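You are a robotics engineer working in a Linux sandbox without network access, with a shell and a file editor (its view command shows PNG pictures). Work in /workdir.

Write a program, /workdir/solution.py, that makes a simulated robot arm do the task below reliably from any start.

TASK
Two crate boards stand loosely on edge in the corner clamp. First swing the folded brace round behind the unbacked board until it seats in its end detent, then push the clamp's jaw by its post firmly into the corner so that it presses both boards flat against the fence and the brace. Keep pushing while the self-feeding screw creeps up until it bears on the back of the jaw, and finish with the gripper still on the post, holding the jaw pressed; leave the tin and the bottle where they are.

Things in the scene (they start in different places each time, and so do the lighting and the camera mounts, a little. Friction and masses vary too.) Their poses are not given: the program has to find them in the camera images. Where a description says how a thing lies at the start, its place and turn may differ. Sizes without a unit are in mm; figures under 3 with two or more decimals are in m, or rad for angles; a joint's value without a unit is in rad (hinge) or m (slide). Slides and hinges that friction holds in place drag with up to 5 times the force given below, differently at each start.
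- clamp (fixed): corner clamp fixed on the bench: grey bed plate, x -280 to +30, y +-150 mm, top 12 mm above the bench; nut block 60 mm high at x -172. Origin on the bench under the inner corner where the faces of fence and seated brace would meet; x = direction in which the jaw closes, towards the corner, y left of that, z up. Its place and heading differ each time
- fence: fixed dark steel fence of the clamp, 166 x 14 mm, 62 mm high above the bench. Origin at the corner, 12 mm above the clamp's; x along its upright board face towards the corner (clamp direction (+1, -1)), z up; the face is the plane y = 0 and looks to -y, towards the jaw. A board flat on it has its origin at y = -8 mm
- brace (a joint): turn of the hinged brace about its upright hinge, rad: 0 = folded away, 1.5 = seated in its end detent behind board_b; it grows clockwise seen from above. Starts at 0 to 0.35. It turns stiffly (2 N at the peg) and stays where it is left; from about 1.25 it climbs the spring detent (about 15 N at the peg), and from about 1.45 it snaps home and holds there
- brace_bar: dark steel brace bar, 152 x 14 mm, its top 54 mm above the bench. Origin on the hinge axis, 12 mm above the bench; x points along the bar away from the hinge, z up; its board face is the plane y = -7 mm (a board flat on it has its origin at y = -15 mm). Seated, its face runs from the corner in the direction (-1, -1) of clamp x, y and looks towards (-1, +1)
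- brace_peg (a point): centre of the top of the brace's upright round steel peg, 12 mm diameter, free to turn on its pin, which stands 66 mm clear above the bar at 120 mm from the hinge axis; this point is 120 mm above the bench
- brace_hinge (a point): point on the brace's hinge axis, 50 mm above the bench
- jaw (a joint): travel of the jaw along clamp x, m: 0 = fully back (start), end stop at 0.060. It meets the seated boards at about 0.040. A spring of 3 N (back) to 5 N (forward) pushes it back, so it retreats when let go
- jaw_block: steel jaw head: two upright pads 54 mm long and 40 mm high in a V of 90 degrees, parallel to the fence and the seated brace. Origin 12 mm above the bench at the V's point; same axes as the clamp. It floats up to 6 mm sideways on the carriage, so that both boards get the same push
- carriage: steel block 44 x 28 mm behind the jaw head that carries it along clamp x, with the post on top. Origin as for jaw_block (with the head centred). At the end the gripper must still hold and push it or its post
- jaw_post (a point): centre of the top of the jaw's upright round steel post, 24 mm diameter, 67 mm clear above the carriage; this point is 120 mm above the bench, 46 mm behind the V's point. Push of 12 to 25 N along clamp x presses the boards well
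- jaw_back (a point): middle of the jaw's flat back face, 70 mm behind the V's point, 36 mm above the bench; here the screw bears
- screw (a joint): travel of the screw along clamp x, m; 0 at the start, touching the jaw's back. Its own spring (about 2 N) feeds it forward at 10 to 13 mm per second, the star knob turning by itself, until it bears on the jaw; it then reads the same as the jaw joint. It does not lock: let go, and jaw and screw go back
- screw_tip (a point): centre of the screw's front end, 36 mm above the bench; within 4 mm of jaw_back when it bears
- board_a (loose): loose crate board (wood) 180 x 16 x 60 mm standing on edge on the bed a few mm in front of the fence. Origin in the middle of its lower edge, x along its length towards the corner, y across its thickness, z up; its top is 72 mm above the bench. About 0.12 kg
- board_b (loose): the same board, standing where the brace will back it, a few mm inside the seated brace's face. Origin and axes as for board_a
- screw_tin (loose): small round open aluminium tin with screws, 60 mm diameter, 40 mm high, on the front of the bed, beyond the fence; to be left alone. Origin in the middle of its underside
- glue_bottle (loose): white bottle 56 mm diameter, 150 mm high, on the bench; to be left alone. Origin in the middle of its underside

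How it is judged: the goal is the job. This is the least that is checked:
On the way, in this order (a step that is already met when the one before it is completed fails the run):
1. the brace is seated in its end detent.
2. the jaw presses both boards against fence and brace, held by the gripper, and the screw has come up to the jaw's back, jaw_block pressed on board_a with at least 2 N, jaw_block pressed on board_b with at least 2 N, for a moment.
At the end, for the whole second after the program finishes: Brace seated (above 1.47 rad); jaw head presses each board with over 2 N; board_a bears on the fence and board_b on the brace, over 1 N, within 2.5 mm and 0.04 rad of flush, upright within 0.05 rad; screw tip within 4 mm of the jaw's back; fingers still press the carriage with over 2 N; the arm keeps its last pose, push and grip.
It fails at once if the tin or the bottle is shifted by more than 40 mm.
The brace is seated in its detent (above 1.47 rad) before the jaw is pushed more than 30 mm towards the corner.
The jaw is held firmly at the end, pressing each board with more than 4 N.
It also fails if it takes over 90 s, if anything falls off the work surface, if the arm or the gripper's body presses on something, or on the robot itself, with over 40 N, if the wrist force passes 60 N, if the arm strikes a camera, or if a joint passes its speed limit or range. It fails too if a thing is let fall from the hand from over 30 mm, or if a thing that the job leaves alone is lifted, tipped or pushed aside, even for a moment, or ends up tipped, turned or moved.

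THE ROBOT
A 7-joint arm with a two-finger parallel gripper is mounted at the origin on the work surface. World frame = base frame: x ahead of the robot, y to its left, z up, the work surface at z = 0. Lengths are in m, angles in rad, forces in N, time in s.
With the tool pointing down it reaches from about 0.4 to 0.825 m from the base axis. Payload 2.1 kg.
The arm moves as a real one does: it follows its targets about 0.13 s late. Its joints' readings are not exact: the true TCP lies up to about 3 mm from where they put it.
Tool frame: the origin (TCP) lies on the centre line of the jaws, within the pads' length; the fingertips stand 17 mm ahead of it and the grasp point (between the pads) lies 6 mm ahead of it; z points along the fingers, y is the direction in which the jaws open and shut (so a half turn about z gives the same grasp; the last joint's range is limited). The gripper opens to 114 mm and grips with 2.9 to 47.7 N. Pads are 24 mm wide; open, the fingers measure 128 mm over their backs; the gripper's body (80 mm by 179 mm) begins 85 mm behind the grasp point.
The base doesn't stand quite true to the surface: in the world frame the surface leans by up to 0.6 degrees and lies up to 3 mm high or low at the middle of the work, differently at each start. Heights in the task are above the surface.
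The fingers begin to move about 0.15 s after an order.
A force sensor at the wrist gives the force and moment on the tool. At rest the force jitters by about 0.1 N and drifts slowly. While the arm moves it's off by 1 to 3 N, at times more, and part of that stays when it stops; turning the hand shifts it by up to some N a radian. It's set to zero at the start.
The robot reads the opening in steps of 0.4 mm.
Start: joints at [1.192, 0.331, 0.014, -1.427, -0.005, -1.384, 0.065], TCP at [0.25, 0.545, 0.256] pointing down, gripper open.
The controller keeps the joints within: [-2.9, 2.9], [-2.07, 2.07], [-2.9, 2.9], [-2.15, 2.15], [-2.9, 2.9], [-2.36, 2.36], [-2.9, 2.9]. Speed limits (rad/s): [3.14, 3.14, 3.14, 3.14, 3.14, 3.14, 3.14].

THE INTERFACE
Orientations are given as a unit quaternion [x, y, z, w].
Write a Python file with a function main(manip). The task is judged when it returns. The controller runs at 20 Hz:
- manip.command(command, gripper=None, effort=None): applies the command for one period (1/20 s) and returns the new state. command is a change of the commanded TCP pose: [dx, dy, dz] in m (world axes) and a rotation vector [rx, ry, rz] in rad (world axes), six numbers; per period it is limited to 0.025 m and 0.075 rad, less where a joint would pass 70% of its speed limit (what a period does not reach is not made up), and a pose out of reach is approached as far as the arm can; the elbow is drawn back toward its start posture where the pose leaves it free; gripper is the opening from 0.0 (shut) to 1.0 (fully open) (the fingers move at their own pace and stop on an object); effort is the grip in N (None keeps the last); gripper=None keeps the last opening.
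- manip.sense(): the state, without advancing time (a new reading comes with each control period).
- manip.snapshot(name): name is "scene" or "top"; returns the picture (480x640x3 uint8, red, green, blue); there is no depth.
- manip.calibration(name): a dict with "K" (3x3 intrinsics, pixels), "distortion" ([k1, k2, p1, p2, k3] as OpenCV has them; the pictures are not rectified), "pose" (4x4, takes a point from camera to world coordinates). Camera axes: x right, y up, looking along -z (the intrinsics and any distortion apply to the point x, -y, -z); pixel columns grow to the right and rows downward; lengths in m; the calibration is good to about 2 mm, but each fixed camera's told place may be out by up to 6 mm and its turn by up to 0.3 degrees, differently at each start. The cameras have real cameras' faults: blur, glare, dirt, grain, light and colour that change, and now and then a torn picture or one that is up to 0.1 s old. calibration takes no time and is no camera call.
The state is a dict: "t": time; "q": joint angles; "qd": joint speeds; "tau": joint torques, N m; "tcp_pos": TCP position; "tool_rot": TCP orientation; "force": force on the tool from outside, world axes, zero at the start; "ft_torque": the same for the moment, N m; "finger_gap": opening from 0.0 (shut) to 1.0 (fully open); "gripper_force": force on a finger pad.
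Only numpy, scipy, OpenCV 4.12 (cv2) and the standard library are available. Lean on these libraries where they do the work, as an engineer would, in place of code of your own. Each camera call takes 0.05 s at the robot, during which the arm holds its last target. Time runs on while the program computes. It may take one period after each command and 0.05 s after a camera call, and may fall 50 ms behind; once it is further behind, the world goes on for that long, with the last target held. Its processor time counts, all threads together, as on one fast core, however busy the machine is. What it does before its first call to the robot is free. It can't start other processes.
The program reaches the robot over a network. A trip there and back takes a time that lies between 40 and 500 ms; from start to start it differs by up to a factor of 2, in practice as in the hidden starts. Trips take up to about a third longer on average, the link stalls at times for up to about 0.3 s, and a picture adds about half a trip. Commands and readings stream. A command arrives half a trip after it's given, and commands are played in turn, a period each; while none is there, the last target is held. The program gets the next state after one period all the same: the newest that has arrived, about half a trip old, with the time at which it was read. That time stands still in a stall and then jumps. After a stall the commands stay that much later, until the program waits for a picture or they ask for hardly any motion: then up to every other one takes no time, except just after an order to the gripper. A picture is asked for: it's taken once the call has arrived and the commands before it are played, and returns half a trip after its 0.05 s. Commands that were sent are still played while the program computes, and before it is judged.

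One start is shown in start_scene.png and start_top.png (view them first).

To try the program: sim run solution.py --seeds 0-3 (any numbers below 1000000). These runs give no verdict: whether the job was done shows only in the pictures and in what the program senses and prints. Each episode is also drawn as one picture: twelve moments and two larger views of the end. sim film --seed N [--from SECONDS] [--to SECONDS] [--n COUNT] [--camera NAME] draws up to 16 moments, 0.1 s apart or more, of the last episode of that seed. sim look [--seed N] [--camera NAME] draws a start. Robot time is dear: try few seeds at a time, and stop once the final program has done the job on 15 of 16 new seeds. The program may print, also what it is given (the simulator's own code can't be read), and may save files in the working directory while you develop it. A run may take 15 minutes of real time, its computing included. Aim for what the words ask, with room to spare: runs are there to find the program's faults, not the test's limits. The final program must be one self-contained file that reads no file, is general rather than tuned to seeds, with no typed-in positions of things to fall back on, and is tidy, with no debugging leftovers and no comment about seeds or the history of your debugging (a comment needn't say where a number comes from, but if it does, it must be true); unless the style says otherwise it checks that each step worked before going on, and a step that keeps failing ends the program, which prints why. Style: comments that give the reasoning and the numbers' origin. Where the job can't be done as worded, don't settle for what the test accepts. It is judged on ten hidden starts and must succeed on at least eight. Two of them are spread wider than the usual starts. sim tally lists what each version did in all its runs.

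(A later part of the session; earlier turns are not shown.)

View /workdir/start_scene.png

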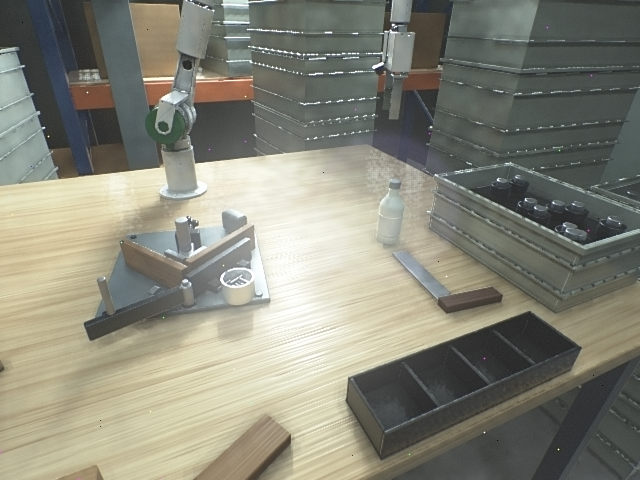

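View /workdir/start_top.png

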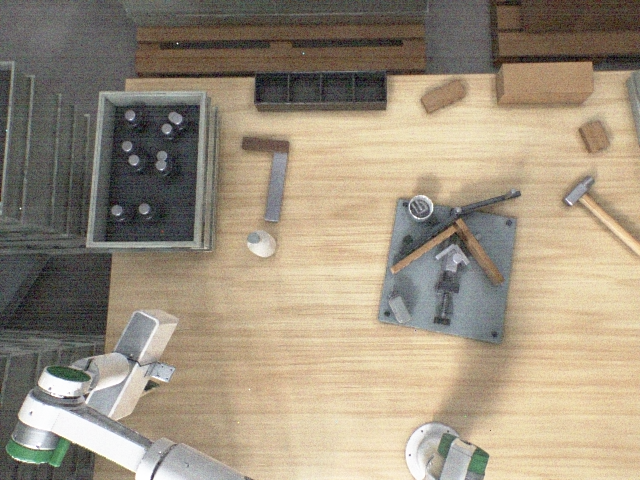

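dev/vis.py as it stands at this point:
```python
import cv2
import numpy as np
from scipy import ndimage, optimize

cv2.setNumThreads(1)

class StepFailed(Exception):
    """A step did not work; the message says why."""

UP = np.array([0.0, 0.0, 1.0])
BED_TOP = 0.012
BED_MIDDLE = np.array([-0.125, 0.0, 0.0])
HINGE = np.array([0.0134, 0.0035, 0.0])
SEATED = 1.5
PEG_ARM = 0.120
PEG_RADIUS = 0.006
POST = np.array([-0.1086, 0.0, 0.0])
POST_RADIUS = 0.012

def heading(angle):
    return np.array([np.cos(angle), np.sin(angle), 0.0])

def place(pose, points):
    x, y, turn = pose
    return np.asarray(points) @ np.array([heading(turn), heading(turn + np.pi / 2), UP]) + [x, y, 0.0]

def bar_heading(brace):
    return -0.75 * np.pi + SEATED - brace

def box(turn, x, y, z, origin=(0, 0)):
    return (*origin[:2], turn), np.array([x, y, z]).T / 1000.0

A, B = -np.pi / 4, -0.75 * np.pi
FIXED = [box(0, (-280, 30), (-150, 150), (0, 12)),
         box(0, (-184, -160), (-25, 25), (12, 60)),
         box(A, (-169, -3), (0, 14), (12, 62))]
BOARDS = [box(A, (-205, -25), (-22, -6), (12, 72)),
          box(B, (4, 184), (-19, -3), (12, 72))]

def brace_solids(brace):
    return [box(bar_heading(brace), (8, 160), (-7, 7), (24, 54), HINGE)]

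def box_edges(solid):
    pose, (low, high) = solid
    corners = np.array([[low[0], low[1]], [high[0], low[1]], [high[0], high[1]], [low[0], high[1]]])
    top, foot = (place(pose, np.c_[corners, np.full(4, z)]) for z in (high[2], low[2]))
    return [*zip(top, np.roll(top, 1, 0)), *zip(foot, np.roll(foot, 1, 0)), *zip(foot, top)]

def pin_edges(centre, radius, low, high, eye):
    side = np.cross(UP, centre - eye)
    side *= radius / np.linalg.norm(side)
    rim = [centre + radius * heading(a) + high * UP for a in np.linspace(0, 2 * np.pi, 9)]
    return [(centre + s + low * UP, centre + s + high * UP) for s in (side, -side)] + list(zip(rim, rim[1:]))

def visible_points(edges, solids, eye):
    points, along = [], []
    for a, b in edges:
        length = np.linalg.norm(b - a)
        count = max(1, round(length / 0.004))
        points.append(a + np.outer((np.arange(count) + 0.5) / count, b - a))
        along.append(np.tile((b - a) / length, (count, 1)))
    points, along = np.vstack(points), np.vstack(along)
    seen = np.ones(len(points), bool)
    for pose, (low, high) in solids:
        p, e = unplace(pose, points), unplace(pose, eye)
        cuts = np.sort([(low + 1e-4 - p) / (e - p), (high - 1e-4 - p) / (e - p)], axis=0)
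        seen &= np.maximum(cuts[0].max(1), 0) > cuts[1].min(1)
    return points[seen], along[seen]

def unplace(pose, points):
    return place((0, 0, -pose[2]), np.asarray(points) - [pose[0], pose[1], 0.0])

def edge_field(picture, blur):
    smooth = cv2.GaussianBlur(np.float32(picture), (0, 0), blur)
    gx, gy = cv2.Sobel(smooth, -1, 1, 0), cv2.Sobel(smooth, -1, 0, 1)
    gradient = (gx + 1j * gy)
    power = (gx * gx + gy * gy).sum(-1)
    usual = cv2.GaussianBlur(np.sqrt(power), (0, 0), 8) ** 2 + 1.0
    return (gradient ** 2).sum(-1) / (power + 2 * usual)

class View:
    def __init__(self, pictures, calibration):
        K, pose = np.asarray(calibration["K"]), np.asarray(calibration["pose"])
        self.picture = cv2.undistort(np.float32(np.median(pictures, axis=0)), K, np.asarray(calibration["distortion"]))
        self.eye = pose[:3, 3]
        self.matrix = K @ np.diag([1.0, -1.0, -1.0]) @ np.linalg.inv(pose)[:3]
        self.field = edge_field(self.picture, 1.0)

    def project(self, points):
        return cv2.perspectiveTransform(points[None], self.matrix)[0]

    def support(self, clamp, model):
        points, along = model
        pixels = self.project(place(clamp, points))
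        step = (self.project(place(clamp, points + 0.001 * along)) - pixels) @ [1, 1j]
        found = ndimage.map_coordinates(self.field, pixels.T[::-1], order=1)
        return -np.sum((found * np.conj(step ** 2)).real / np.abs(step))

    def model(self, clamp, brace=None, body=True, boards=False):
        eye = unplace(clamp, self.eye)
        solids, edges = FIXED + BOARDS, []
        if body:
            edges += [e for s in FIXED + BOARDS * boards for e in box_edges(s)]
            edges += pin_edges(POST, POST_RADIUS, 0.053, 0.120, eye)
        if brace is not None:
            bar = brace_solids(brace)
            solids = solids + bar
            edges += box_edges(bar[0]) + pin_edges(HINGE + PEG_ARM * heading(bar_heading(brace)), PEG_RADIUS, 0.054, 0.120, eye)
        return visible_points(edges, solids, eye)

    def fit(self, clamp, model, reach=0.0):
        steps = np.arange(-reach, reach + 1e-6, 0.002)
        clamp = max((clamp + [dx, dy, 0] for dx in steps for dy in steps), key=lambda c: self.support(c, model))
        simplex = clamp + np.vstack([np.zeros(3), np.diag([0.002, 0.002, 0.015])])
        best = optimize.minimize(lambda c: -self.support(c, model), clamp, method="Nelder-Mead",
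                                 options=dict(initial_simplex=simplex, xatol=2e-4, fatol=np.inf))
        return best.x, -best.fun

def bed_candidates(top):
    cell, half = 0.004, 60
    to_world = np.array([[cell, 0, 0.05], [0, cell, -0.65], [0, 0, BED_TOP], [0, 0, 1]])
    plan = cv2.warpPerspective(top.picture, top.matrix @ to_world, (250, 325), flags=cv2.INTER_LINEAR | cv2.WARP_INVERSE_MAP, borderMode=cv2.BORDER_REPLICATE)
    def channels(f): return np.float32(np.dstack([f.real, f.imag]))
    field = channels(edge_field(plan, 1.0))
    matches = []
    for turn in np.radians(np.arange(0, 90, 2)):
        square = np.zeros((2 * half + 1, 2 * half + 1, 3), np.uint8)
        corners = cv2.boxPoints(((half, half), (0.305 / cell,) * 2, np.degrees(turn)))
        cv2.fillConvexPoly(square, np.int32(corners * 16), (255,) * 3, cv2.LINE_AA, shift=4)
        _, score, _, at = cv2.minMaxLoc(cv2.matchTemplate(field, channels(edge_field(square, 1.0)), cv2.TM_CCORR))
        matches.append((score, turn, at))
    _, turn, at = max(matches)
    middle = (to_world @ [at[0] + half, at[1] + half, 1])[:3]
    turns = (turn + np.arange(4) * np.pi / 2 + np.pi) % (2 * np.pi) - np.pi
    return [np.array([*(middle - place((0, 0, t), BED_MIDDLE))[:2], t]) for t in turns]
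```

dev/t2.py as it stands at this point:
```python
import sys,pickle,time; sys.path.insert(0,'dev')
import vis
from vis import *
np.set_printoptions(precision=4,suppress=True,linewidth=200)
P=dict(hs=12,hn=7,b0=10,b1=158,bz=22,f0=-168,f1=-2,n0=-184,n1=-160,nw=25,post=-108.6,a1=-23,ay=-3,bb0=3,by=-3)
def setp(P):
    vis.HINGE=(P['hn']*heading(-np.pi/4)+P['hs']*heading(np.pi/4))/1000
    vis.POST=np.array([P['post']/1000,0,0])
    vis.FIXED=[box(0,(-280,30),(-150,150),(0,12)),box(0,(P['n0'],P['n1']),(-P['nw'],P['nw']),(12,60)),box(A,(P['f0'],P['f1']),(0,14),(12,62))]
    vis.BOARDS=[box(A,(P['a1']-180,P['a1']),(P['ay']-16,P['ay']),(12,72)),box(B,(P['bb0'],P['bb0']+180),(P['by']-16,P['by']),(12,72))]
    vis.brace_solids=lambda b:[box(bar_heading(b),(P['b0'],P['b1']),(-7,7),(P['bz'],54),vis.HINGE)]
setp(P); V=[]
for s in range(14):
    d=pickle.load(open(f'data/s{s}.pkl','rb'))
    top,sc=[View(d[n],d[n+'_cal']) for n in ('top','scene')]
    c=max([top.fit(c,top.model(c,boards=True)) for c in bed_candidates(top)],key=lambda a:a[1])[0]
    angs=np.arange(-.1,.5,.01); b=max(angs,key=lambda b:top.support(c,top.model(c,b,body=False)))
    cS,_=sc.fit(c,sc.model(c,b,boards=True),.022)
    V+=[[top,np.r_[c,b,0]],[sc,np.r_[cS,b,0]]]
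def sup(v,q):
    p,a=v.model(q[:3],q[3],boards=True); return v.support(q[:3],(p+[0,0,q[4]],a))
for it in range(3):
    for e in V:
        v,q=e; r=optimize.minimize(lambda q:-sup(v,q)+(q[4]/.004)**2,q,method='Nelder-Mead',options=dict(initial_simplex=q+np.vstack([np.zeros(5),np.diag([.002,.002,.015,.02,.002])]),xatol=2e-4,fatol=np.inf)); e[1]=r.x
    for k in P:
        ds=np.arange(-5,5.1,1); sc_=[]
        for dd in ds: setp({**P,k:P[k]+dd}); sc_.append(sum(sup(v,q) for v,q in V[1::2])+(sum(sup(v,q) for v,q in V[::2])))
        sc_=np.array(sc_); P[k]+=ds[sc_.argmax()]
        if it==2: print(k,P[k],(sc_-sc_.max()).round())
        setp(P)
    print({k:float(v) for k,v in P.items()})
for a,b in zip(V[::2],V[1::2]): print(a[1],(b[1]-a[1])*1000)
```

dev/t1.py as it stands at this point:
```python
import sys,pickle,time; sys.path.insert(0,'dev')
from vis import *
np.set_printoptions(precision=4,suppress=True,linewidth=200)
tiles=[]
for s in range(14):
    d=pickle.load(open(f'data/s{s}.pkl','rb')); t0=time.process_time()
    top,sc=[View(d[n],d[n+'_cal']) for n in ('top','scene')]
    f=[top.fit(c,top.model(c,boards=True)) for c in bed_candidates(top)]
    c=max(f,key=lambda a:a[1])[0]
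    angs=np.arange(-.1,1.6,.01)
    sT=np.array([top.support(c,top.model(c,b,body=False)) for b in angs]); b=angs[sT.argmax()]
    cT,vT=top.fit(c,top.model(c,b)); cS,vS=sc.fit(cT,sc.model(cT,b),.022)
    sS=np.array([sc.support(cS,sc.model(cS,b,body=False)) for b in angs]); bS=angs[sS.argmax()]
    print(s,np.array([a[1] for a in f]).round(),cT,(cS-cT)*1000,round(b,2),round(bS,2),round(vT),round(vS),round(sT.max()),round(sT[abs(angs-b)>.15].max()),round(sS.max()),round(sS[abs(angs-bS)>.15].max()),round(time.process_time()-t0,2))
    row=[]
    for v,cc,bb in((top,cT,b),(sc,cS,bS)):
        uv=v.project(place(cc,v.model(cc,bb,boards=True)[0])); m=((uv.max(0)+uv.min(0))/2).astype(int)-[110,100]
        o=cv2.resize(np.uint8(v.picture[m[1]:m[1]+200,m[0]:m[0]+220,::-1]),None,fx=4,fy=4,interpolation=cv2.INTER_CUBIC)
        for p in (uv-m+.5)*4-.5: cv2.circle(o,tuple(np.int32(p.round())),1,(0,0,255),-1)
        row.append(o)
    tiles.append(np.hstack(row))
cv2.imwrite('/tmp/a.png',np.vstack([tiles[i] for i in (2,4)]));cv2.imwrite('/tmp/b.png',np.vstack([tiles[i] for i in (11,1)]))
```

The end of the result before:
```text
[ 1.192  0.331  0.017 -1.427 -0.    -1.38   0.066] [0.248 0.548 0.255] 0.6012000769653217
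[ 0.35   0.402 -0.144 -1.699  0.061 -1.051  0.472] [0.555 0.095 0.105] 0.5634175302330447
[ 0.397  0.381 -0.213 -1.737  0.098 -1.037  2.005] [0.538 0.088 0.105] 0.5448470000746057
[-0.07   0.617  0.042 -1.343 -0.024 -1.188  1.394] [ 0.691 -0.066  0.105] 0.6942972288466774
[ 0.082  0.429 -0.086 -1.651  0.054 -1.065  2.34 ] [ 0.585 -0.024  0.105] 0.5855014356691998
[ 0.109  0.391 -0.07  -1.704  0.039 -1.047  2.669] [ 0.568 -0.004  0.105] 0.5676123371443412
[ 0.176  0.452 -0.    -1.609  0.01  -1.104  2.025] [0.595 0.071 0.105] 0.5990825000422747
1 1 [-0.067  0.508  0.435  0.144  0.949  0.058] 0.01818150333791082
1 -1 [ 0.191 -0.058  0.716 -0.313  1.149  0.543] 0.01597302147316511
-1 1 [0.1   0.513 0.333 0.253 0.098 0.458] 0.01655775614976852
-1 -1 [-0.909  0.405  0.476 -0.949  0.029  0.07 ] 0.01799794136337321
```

```bash
cd /workdir; cat > solution.py <<'E'
"""Corner clamp: swing the brace into its detent, then push the jaw home and hold it.

1. Fit an edge model of the clamp to both cameras: its place, heading and brace angle.
2. Pinch the jaw's post lightly from two sides, which takes out the cameras' and the
   arm's position errors (together up to about 1 cm).
3. Grip the brace's peg and lead it round the hinge until the brace is seated.
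4. Grip the post, push the jaw under force control, and hold while the screw comes up.

Units are m, rad, N and s. A clamp pose is (x, y, heading) in the world.
"""
import cv2
import numpy as np
from scipy import ndimage, optimize
from scipy.spatial.transform import Rotation

# ---- The clamp, in its own frame. Sizes are the task's unless marked as measured. ----
UP = np.array([0.0, 0.0, 1.0])
FENCE_HEADING = -np.pi / 4
SEATED_HEADING = -3 * np.pi / 4
SEATED = 1.5
BED_TOP = 0.012
BED_MIDDLE = np.array([-0.125, 0.0, 0.0])
# 7 mm behind the seated brace's face (task) and 12 mm beyond the corner (measured in pictures).
HINGE = np.array([12 + 7, 12 - 7, 0]) / np.sqrt(2) / 1000
PEG_ARM, PEG_RADIUS = 0.120, 0.006
JAW_TRAVEL = 0.040
# The V meets two 16 mm boards 16 * sqrt(2) mm short of the corner; the post is 46 mm behind it.
POST = np.array([-(0.016 * np.sqrt(2) + JAW_TRAVEL + 0.046), 0.0, 0.0])
POST_RADIUS = 0.012
PIN_TOP = 0.120  # top of both the peg and the post
SCREW_SPEED = 0.010  # the slowest feed the task names

# ---- The robot. ----
PERIOD = 0.05
FULL_OPENING = 0.114
# The fingertips are 17 mm below the TCP: at this height they clear the 72 mm boards by 16 mm,
# twice the bench's and the arm's height errors together, and the hand's body clears the bottle.
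GRIP_HEIGHT = 0.105
HOVER_HEIGHT = 0.165  # fingertips 28 mm above peg and post
FIRM_GRIP, LIGHT_GRIP = 45.0, 4.0  # near the ends of the gripper's range
BUMP_FORCE = 15.0  # a free move never reads this: the sensor is off by a few N only
FORCE_LIMIT = 48.0  # the wrist may take 60 N, and the readings come late
# Speed per newton of force error. The arm is a spring of 0.6 to 2 N/mm (measured) and a
# command shows in the readings about 0.6 s later, so this is slow enough not to oscillate.
ADMITTANCE = 0.0005
JAW_PUSH = 19.0  # the middle of the 12 to 25 N that press the boards well
TRIES = 3


class StepFailed(Exception):
    """A step did not work; the message says why."""


def heading(angle):
    return np.array([np.cos(angle), np.sin(angle), 0.0])


def place(pose, points):
    """Points from the frame `pose` = (x, y, turn) into its parent frame."""
    x, y, turn = pose
    return np.asarray(points) @ [heading(turn), heading(turn + np.pi / 2), UP] + [x, y, 0.0]


def unplace(pose, points):
    """The inverse of place."""
    x, y, turn = pose
    return place((0.0, 0.0, -turn), np.asarray(points) - [x, y, 0.0])


def bar_heading(brace):
    """Direction of the brace's bar in the clamp's frame; the brace angle grows clockwise."""
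    return SEATED_HEADING + SEATED - brace


def peg_at(brace):
    return HINGE + PEG_ARM * heading(bar_heading(brace))


# ======================================= Seeing =======================================

def box(turn, x, y, z, origin=(0.0, 0.0)):
    """An upright box, from its extents in mm along axes turned by `turn` about `origin`."""
    return (origin[0], origin[1], turn), np.array([x, y, z]).T / 1000


# Measured in pictures: the nut block's outline, where fence and bar end, the bar's
# underside, and where the loose boards usually stand.
FIXED_PARTS = [box(0.0, (-280, 30), (-150, 150), (0, 12)),  # bed
               box(0.0, (-184, -160), (-25, 25), (12, 60)),  # nut block
               box(FENCE_HEADING, (-169, -3), (0, 14), (12, 62))]  # fence
BOARDS = [box(FENCE_HEADING, (-205, -25), (-22, -6), (12, 72)),
          box(SEATED_HEADING, (4, 184), (-19, -3), (12, 72))]


def brace_bar(brace):
    return box(bar_heading(brace), (8, 160), (-7, 7), (24, 54), HINGE)


def box_edges(solid):
    pose, (low, high) = solid
    corners = [(low[0], low[1]), (high[0], low[1]), (high[0], high[1]), (low[0], high[1])]
    foot, top = (place(pose, [(*corner, z) for corner in corners]) for z in (low[2], high[2]))
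    return [*zip(foot, np.roll(foot, 1, 0)), *zip(top, np.roll(top, 1, 0)), *zip(foot, top)]


def pin_edges(centre, radius, eye):
    """Outline of the peg or the post as seen from `eye`; both stand clear from 54 mm up."""
    side = np.cross(UP, centre - eye)
    side *= radius / np.linalg.norm(side)
    foot, top = centre + 0.054 * UP, centre + PIN_TOP * UP
    rim = [top + radius * heading(angle) for angle in np.linspace(0, 2 * np.pi, 9)]
    return [(foot + side, top + side), (foot - side, top - side), *zip(rim, rim[1:])]


def visible_points(edges, solids, eye):
    """Points every 4 mm (about 2 pixels) on the edges that no solid hides, and their directions."""
    points, along = [], []
    for start, end in edges:
        length = np.linalg.norm(end - start)
        count = max(1, round(length / 0.004))
        points.append(start + np.outer((np.arange(count) + 0.5) / count, end - start))
        along.append(np.tile((end - start) / length, (count, 1)))
    points, along = np.vstack(points), np.vstack(along)
    seen = np.ones(len(points), bool)
    for pose, (low, high) in solids:
        # Slab test of each line of sight; the box is shrunk so as not to hide its own near edges.
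        local = unplace(pose, points)
        cuts = np.array([low + 1e-4 - local, high - 1e-4 - local]) / (unplace(pose, eye) - local)
        seen &= np.maximum(cuts.min(axis=0).max(axis=1), 0) > cuts.max(axis=0).min(axis=1)
    return points[seen], along[seen]


def edge_field(picture):
    """Colour edges as complex numbers: size 0 to 1, phase twice the gradient's direction.

    Doubling the angle ignores which side is the brighter, and dividing by the contrast
    nearby ignores exposure and glare; all of these change from start to start.
    """
    smooth = cv2.GaussianBlur(np.float32(picture), (0, 0), 1.0)
    gradient = cv2.Sobel(smooth, -1, 1, 0) + 1j * cv2.Sobel(smooth, -1, 0, 1)
    power = (np.abs(gradient) ** 2).sum(axis=-1)
    nearby = cv2.GaussianBlur(np.sqrt(power), (0, 0), 8.0) ** 2 + 1.0
    return (gradient ** 2).sum(axis=-1) / (power + 2 * nearby)


class View:
    """One camera's picture of the still scene, to which the clamp's edges are fitted."""

    def __init__(self, manip, name):
        calibration = manip.calibration(name)
        intrinsics, pose = np.asarray(calibration["K"]), np.asarray(calibration["pose"])
        # The median of three pictures thins the grain and drops a torn one.
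        picture = np.float32(np.median([manip.snapshot(name) for _ in range(3)], axis=0))
        self.picture = cv2.undistort(picture, intrinsics, np.asarray(calibration["distortion"]))
        self.field = edge_field(self.picture)
        self.eye = pose[:3, 3]
        self.matrix = intrinsics @ np.diag([1.0, -1.0, -1.0]) @ np.linalg.inv(pose)[:3]

    def project(self, points):
        return cv2.perspectiveTransform(points[None], self.matrix)[0]

    def model(self, clamp, brace=None, body=True):
        """Visible edge points of the clamp's body and, if its angle is given, of the brace."""
        eye = unplace(clamp, self.eye)
        solids, edges = FIXED_PARTS + BOARDS, []
        if body:
            edges += [edge for solid in solids for edge in box_edges(solid)]
            edges += pin_edges(POST, POST_RADIUS, eye)
        if brace is not None:
            solids.append(brace_bar(brace))
            edges += box_edges(solids[-1]) + pin_edges(peg_at(brace), PEG_RADIUS, eye)
        return visible_points(edges, solids, eye)

    def support(self, clamp, model):
        """How well the picture's edges run along the model's: at best 1, by chance about 0."""
        points, along = model
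        pixels = self.project(place(clamp, points))
        step = (self.project(place(clamp, points + 0.001 * along)) - pixels) @ [1, 1j]
        found = ndimage.map_coordinates(self.field, pixels.T[::-1], order=1)
        # A gradient square to the edge has the opposite doubled phase. Points count by their
        # length in the picture, so that edges seen end-on count for little.
        return -np.sum((found * np.conj(step ** 2)).real / np.abs(step)) / np.abs(step).sum()

    def fit(self, clamp, brace=None, reach=0.0):
        """Best clamp pose near `clamp`, after a grid search out to `reach`, and its support."""
        model = self.model(clamp, brace)
        shifts = np.arange(-reach, reach + 1e-6, 0.002)
        start = max((clamp + [dx, dy, 0.0] for dx in shifts for dy in shifts),
                    key=lambda pose: self.support(pose, model))
        simplex = start + np.vstack([np.zeros(3), np.diag([0.002, 0.002, 0.015])])
        best = optimize.minimize(lambda pose: -self.support(pose, model), start,
                                 method="Nelder-Mead",
                                 options={"initial_simplex": simplex, "xatol": 2e-4})
        return best.x, -best.fun


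def bed_candidates(top):
    """Rough clamp poses from the bed's outline. It is nearly square, so there are four."""
    cell, half = 0.004, 60
    # A plan of the bench at the bed's height, 1 m by 1.3 m, ahead of the robot.
    to_world = np.array([[cell, 0, 0.05], [0, cell, -0.65], [0, 0, BED_TOP], [0, 0, 1]])
    plan = cv2.warpPerspective(top.picture, top.matrix @ to_world, (250, 325),
                               flags=cv2.INTER_LINEAR | cv2.WARP_INVERSE_MAP,
                               borderMode=cv2.BORDER_REPLICATE)

    def edges(picture):
        field = edge_field(picture)
        return np.float32(np.dstack([field.real, field.imag]))

    plan_edges, matches = edges(plan), []
    for degrees in range(0, 90, 2):
        square = np.zeros((2 * half + 1, 2 * half + 1, 3), np.uint8)
        corners = cv2.boxPoints(((half, half), (0.305 / cell, 0.305 / cell), degrees))
        cv2.fillConvexPoly(square, np.int32(corners * 16), (255, 255, 255), cv2.LINE_AA, shift=4)
        _, score, _, at = cv2.minMaxLoc(cv2.matchTemplate(plan_edges, edges(square), cv2.TM_CCORR))
        matches.append((score, degrees, at))
    _, degrees, at = max(matches)
    middle = (to_world @ [at[0] + half, at[1] + half, 1])[:3]
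    return [np.array([*(middle - place((0.0, 0.0, turn), BED_MIDDLE))[:2], turn])
            for turn in np.radians(degrees + np.array([-180, -90, 0, 90]))]


def brace_angle(views, poses):
    """The brace angle that the views support best; each view has its own clamp pose."""
    def support(brace):
        return sum(view.support(pose, view.model(pose, brace, body=False))
                   for view, pose in zip(views, poses))

    rough = max(np.arange(-0.03, SEATED + 0.04, 0.03), key=support)
    return max(rough + np.arange(-0.025, 0.026, 0.005), key=support)


def find_clamp(manip):
    """The clamp's pose as the top and as the scene camera see it, and the brace angle."""
    views = top, scene = View(manip, "top"), View(manip, "scene")
    rough, _ = max((top.fit(pose, reach=0.008) for pose in bed_candidates(top)),
                   key=lambda fit: fit[1])
    # Each camera may be out by 6 mm and 0.3 degrees, so the two may differ by about 2 cm.
    poses = [rough, scene.fit(rough, reach=0.024)[0]]
    brace = brace_angle(views, poses)
    poses, supports = zip(*(view.fit(pose, brace) for view, pose in zip(views, poses)))
    apart = poses[0] - poses[1]
    print(f"seen: clamp at {np.mean(poses, axis=0).round(3)}, brace at {brace:.2f} rad, cameras "
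          f"{1000 * np.hypot(*apart[:2]):.0f} mm apart, support {np.round(supports, 2)}")
    # True fits had a support of over 0.15 in trial pictures.
    if min(supports) < 0.08 or np.hypot(*apart[:2]) > 0.028 or abs(apart[2]) > 0.06:
        raise StepFailed("the two cameras do not show the clamp in one place")
    return poses, brace


# ======================================= Moving =======================================

class Arm:
    """The arm with its tool pointing down. `yaw` is the heading of the tool's x axis."""

    def __init__(self, manip):
        self.manip = manip
        self.state = manip.sense()
        self.target = self.tcp
        self.rotation = Rotation.from_quat(self.state["tool_rot"])
        tool_x = self.rotation.apply([1.0, 0.0, 0.0])
        self.yaw = np.arctan2(tool_x[1], tool_x[0])
        self.rest_force = np.zeros(3)

    @property
    def tcp(self):
        return np.array(self.state["tcp_pos"])

    @property
    def gap(self):
        return self.state["finger_gap"] * FULL_OPENING

    @property
    def force(self):
        """Force on the tool, counted from the last time it hung free."""
        return self.state["force"] - self.rest_force

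    @property
    def time(self):
        return self.state["t"]

    def step(self, target=None, yaw=None, limit=np.inf, **gripper):
        """One control period; fails if the force is over `limit`."""
        target = self.target if target is None else target
        yaw = self.yaw if yaw is None else yaw
        rotation = Rotation.from_euler("xz", [np.pi, yaw])
        change = [*(target - self.target), *(rotation * self.rotation.inv()).as_rotvec()]
        self.state = self.manip.command(change, **gripper)
        self.target, self.yaw, self.rotation = target, yaw, rotation
        if np.linalg.norm(self.force) > limit:
            raise StepFailed(f"the hand met {np.linalg.norm(self.force):.0f} N")

    def move(self, goal, yaw=None, speed=0.25, limit=BUMP_FORCE):
        """Smooth move, in polar coordinates so as not to cut inside the arm's reach."""
        def polar(point, turn):
            return np.array([np.hypot(*point[:2]), np.arctan2(point[1], point[0]), point[2], turn])

        start, end = polar(self.target, self.yaw), polar(goal, self.yaw if yaw is None else yaw)
        # The turn peaks at 1.3 rad/s, under the controller's 1.5: what it cuts off is lost.
        duration = max(np.linalg.norm(goal - self.target) / speed, abs(end[3] - start[3]) / 1.3, 0.2)
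        count = int(np.ceil(duration * np.pi / 2 / PERIOD))
        for share in (1 - np.cos(np.pi * np.arange(1, count + 1) / count)) / 2:
            radius, bearing, height, turn = start + share * (end - start)
            self.step(radius * heading(bearing) + height * UP, turn, limit)

    def settle(self, at_least=0.6):
        """Wait out the link's delay, then until hand and fingers have been still for 0.25 s.

        It goes by the readings' own time stamps, since a stalled link also looks still.
        """
        start = since = self.time
        anchor = np.r_[self.tcp, self.gap]
        while self.time < start + at_least or self.time < since + 0.25:
            if self.time > start + 4.0:
                raise StepFailed("the arm does not come to rest")
            self.step()
            if np.linalg.norm(np.r_[self.tcp, self.gap] - anchor) > 0.0007:
                anchor, since = np.r_[self.tcp, self.gap], self.time

    def wait_for(self, condition, failure):
        deadline = self.time + 3.0  # well over the link's delay plus the fingers' full stroke
        while not condition():
            if self.time > deadline:
                raise StepFailed(failure)
            self.step()

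    def close(self, effort):
        self.rest_force = np.array(self.state["force"])
        self.step(gripper=0.0, effort=effort)
        self.wait_for(lambda: self.state["gripper_force"] > effort / 2 or self.gap < 0.003,
                      "the fingers do not close")
        self.settle(0.3)

    def open(self, gap):
        self.step(gripper=gap / FULL_OPENING)
        self.wait_for(lambda: self.gap > gap - 0.010, "the fingers do not open")

    def holds(self, radius):
        return abs(self.gap - 2 * radius) < 0.003 and self.state["gripper_force"] > FIRM_GRIP / 2

    def straddle(self, point, yaw, gap):
        """Come down from above with the fingers `gap` apart on either side of `point`."""
        self.step(gripper=gap / FULL_OPENING)
        height = max(self.target[2], HOVER_HEIGHT)
        self.move(point + height * UP, yaw, speed=0.3)
        self.settle()
        # The arm rests a few mm off its target; counting on from where it is takes that out.
        self.target, self.rest_force = self.tcp, np.array(self.state["force"])
        self.move(point + GRIP_HEIGHT * UP, speed=0.1)
        self.settle()
        if np.linalg.norm(self.tcp - self.target) > 0.008:
            raise StepFailed("the hand does not get down to its place")

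    def withdraw(self):
        """Unload the arm's spring, let go, and rise clear of the peg and the post."""
        if self.state["gripper_force"] > 1.0:
            self.settle()
            self.move(self.tcp, speed=0.06, limit=np.inf)
            self.settle()
        self.open(max(self.gap, 0.060))
        self.move(np.r_[self.target[:2], max(self.target[2], HOVER_HEIGHT)], speed=0.15,
                  limit=np.inf)


# ======================================= The job =======================================

def tool_yaw(clamp, direction):
    """Yaw that lays the tool's x axis along `direction` of the clamp's frame, either way round.

    The job's directions lie within 0.8 rad of -pi/2. The last joint is centred when the
    tool's x axis points away from the base, so the way round is the one nearer to that.
    """
    bearing = np.arctan2(clamp[1], clamp[0])
    half_turns = np.round((bearing - (clamp[2] - np.pi / 2)) / np.pi)
    return clamp[2] + direction + half_turns * np.pi


def feel_post(arm, clamp):
    """The clamp's pose with its place corrected by touching the post.

    The hand stands 12 mm to one side, more than the cameras' error, so it is known which
    pad meets the post. The pads push across the slide and against the jaw's rear stop:
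    neither moves the jaw.
    """
    felt, opening = clamp.copy(), 0.100
    probes = [(heading(clamp[2] - np.pi / 2), clamp[2]),
              (heading(clamp[2]), tool_yaw(clamp, -np.pi / 2))]
    for towards, yaw in probes:
        stand = place(felt, POST) - 0.012 * towards
        if arm.target[2] > GRIP_HEIGHT + 0.010:
            arm.straddle(stand, yaw, opening)
        else:
            arm.move(stand + GRIP_HEIGHT * UP, yaw)
            arm.settle()
        arm.close(LIGHT_GRIP)
        error = (arm.tcp - place(felt, POST)) @ towards + arm.gap / 2 - POST_RADIUS
        if arm.gap < 2 * POST_RADIUS - 0.003 or abs(error) > 0.016:
            raise StepFailed("the post is not where the cameras show it")
        felt[:2] += error * towards[:2]
        arm.open(opening)
    print(f"felt: the post is {(1000 * (felt - clamp)[:2]).round(1)} mm from where it was seen")
    arm.withdraw()
    return felt


def seat_brace(arm, clamp, brace):
    """Lead the peg round the hinge, from the angle `brace`, until the brace is seated.

    The peg turns freely and would roll off a single pad, so it is gripped. The fingers
    close along its path and turn with the bar, so a pad drives it and not friction.
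    """
    def peg(angle):
        return place(clamp, peg_at(angle))

    def reached():
        offset = unplace(clamp, arm.tcp) - HINGE
        return SEATED + SEATED_HEADING - np.arctan2(offset[1], offset[0])

    arm.straddle(peg(brace), tool_yaw(clamp, bar_heading(brace)), 0.050)
    arm.close(FIRM_GRIP)

    # The target runs ahead of the peg, by as much as the soft arm needs to build the force.
    lead, give, peak = brace, np.zeros(3), 0.0
    while True:
        if not arm.holds(PEG_RADIUS):
            raise StepFailed("the peg is not between the fingers")
        if reached() > SEATED - 0.025:  # past 1.45, from where it snaps home
            break
        forward = heading(clamp[2] + bar_heading(reached()) - np.pi / 2)
        push = -arm.force @ forward
        peak = max(peak, push)
        # Detent and the stiffest hinge take 15 + 10 N together.
        if push > 36.0 or lead > SEATED + 0.6:
            raise StepFailed(f"the brace sticks at {reached():.2f} rad under {push:.0f} N")
        # Slower from the detent on, because the readings come late.
        lead += PERIOD * (0.35 if lead < 1.25 else 0.15)
        # Give way to the forces that do not turn the brace.
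        give += PERIOD * ADMITTANCE * (arm.force + push * forward)
        arm.step(peg(lead) + GRIP_HEIGHT * UP + give,
                 tool_yaw(clamp, bar_heading(min(lead, SEATED))), FORCE_LIMIT)

    # Read the angle under a light push. Only a brace at its stop stays at 1.5 rad under it.
    arm.move(peg(SEATED + 0.05) + GRIP_HEIGHT * UP, speed=0.04, limit=FORCE_LIMIT)
    arm.settle()
    print(f"brace: at {reached():.3f} rad, after a push of up to {peak:.0f} N")
    if abs(reached() - SEATED) > 0.035 or not arm.holds(PEG_RADIUS):
        raise StepFailed(f"the brace is not seated: it stands at {reached():.2f} rad")
    arm.withdraw()


def press_jaw(arm, clamp):
    """Grip the post, press the boards, and keep pressing until the screw has come up."""
    forward = heading(clamp[2])
    post = place(clamp, POST)
    # The fingers close along the slide, so the rear pad carries the push and nothing can slip.
    arm.straddle(post, tool_yaw(clamp, -np.pi / 2), 0.060)
    arm.close(FIRM_GRIP)
    if not arm.holds(POST_RADIUS):
        raise StepFailed("the post is not between the fingers")
    # The loose boards stand a few mm proud, so the jaw meets them only at the end of this move.
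    arm.move(arm.target + (JAW_TRAVEL - 0.004) * forward, speed=0.025, limit=FORCE_LIMIT)

    # The hand hides the screw, and its 2 N do not show while the jaw is blocked. So the push
    # is held for as long as the slowest screw needs for the whole travel, and a second more.
    hold = JAW_TRAVEL / SCREW_SPEED + 1.0
    start = pressed_since = arm.time
    while True:
        push = -arm.force @ forward
        travel = (arm.tcp - post) @ forward
        if not arm.holds(POST_RADIUS):
            raise StepFailed("the post has slipped from the fingers")
        if not 12.0 < push < 25.0:
            pressed_since = arm.time
        if arm.time > pressed_since + hold:
            break
        if arm.time > start + 20.0:
            raise StepFailed(f"the push on the jaw does not settle: {push:.0f} N")
        arm.step(arm.target + PERIOD * ADMITTANCE * (arm.force + JAW_PUSH * forward),
                 limit=FORCE_LIMIT)
    print(f"jaw: pushed {1000 * travel:.1f} mm and held with {push:.1f} N")
    # Short of the boards something is jammed; well past them one has no backing.
    if abs(travel - JAW_TRAVEL) > 0.005:
        raise StepFailed(f"the jaw stopped at {1000 * travel:.0f} mm, not at the seated boards")


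def attempt(name, step, recover):
    """The result of `step`, which is tried again after `recover` when it fails."""
    for count in range(1, TRIES + 1):
        try:
            return step()
        except StepFailed as failure:
            print(f"{name}, try {count}: {failure}")
            recover()
    raise StepFailed(f"{name} failed {TRIES} times")


def do_job(manip):
    poses, brace = attempt("finding the clamp", lambda: find_clamp(manip), lambda: None)
    arm = Arm(manip)
    clamp = attempt("feeling the post", lambda: feel_post(arm, np.mean(poses, axis=0)),
                    arm.withdraw)

    def find_brace_again():
        # The brace stays where it was left. From over the post the hand does not hide it
        # from the scene camera.
        nonlocal brace
        arm.withdraw()
        arm.move(place(clamp, POST + HOVER_HEIGHT * UP))
        arm.settle()
        brace = brace_angle([View(manip, "scene")], poses[1:])

    attempt("seating the brace", lambda: seat_brace(arm, clamp, brace), find_brace_again)
    attempt("pressing the jaw", lambda: press_jaw(arm, clamp), arm.withdraw)
    print(f"done after {arm.time:.0f} s")


def main(manip):
    cv2.setNumThreads(1)  # all threads' processor time counts, so more of them gain nothing
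    try:
        do_job(manip)
    except StepFailed as failure:
        print(f"stopped: {failure}")
E
cat > dev/wrap.txt <<'E'

import pickle, os, time as _t
_main=main
class _M:
    def __init__(s,m): s.m=m; s.log=[]; s.pics=[]; s.sum=np.zeros(3)
    def sense(s): return s.m.sense()
    def calibration(s,n): return s.m.calibration(n)
    def snapshot(s,n):
        p=s.m.snapshot(n); s.pics.append((n,p)); return p
    def command(s,c,**k):
        st=s.m.command(c,**k); s.sum=s.sum+c[:3]; s.log.append((s.sum,dict(st),k)); return st
_G={}
_fp=feel_post
def feel_post(a,c):
    _G['clamp']=_fp(a,c); return _G['clamp']
def main(manip):
    m=_M(manip)
    try: _main(m)
    finally:
        n=len(m.pics)
        for k in ('top','scene','scene'): m.snapshot(k)
        for _ in range(10): m.command([0]*6)
        f=f'/workdir/data/r_{int(_t.time()*1000)}_{os.getpid()}.pkl'
        pickle.dump(dict(log=m.log,pics=m.pics,cal={k:manip.calibration(k) for k in('top','scene')},**_G),open(f,'wb')); print(f)
E
cat > dev/run.sh <<'E'
cd /workdir; cat solution.py dev/wrap.txt $2 > trial.py; sim run trial.py --seeds $1 | tee /tmp/o.txt
python3 - <<'P'
import re,os
for s,f in re.findall(r'seed (\d+): .*?(/workdir/data/r_\S+)',open('/tmp/o.txt').read(),re.S): os.rename(f,f'/workdir/data/run{s}.pkl')
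P
E
cat > dev/t3.py <<'E'
import sys,pickle,time; sys.path.insert(0,'.')
from solution import *
cv2.setNumThreads(1)
class M:
    def __init__(s,d): s.d=d; s.i=0
    def calibration(s,n): return s.d[n+'_cal']
    def snapshot(s,n): s.i+=1; return s.d[n][s.i%2]
for s in range(14):
    t=time.process_time(); p,b=find_clamp(M(pickle.load(open(f'data/s{s}.pkl','rb')))); print('   ',round(p[0][2]-p[1][2],3),round(time.process_time()-t,2))
E
python3 dev/t3.py
```

```text
seen: clamp at [ 0.653  0.053 -0.286], brace at 0.28 rad, cameras 7 mm apart, support [0.38 0.39]
    0.009 0.57
seen: clamp at [0.574 0.185 0.269], brace at 0.10 rad, cameras 16 mm apart, support [0.42 0.39]
    -0.008 0.53
seen: clamp at [ 0.604 -0.047 -0.242], brace at 0.19 rad, cameras 2 mm apart, support [0.38 0.41]
    -0.006 0.53
seen: clamp at [ 0.601 -0.111  0.216], brace at 0.31 rad, cameras 10 mm apart, support [0.35 0.37]
    0.011 0.54
seen: clamp at [ 0.6    0.083 -0.012], brace at 0.08 rad, cameras 8 mm apart, support [0.4  0.42]
    -0.001 0.54
seen: clamp at [ 0.541  0.16  -0.129], brace at -0.01 rad, cameras 4 mm apart, support [0.42 0.36]
    -0.009 0.54
seen: clamp at [ 0.648  0.091 -0.079], brace at 0.31 rad, cameras 3 mm apart, support [0.39 0.37]
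    0.001 0.54
seen: clamp at [ 0.606  0.168 -0.165], brace at 0.08 rad, cameras 5 mm apart, support [0.42 0.38]
    0.008 0.55
seen: clamp at [0.623 0.078 0.163], brace at 0.27 rad, cameras 12 mm apart, support [0.37 0.38]
    0.008 0.55
seen: clamp at [ 0.604  0.035 -0.251], brace at 0.30 rad, cameras 7 mm apart, support [0.37 0.43]
    -0.005 0.56
seen: clamp at [ 0.545  0.123 -0.065], brace at 0.10 rad, cameras 4 mm apart, support [0.43 0.37]
    -0.001 0.56
seen: clamp at [ 0.645  0.076 -0.281], brace at 0.04 rad, cameras 11 mm apart, support [0.35 0.42]
    -0.011 0.56
seen: clamp at [0.634 0.024 0.163], brace at 0.30 rad, cameras 7 mm apart, support [0.41 0.32]
    0.001 0.56
seen: clamp at [ 0.582  0.125 -0.014], brace at 0.04 rad, cameras 8 mm apart, support [0.4  0.39]
    -0.0 0.56
```

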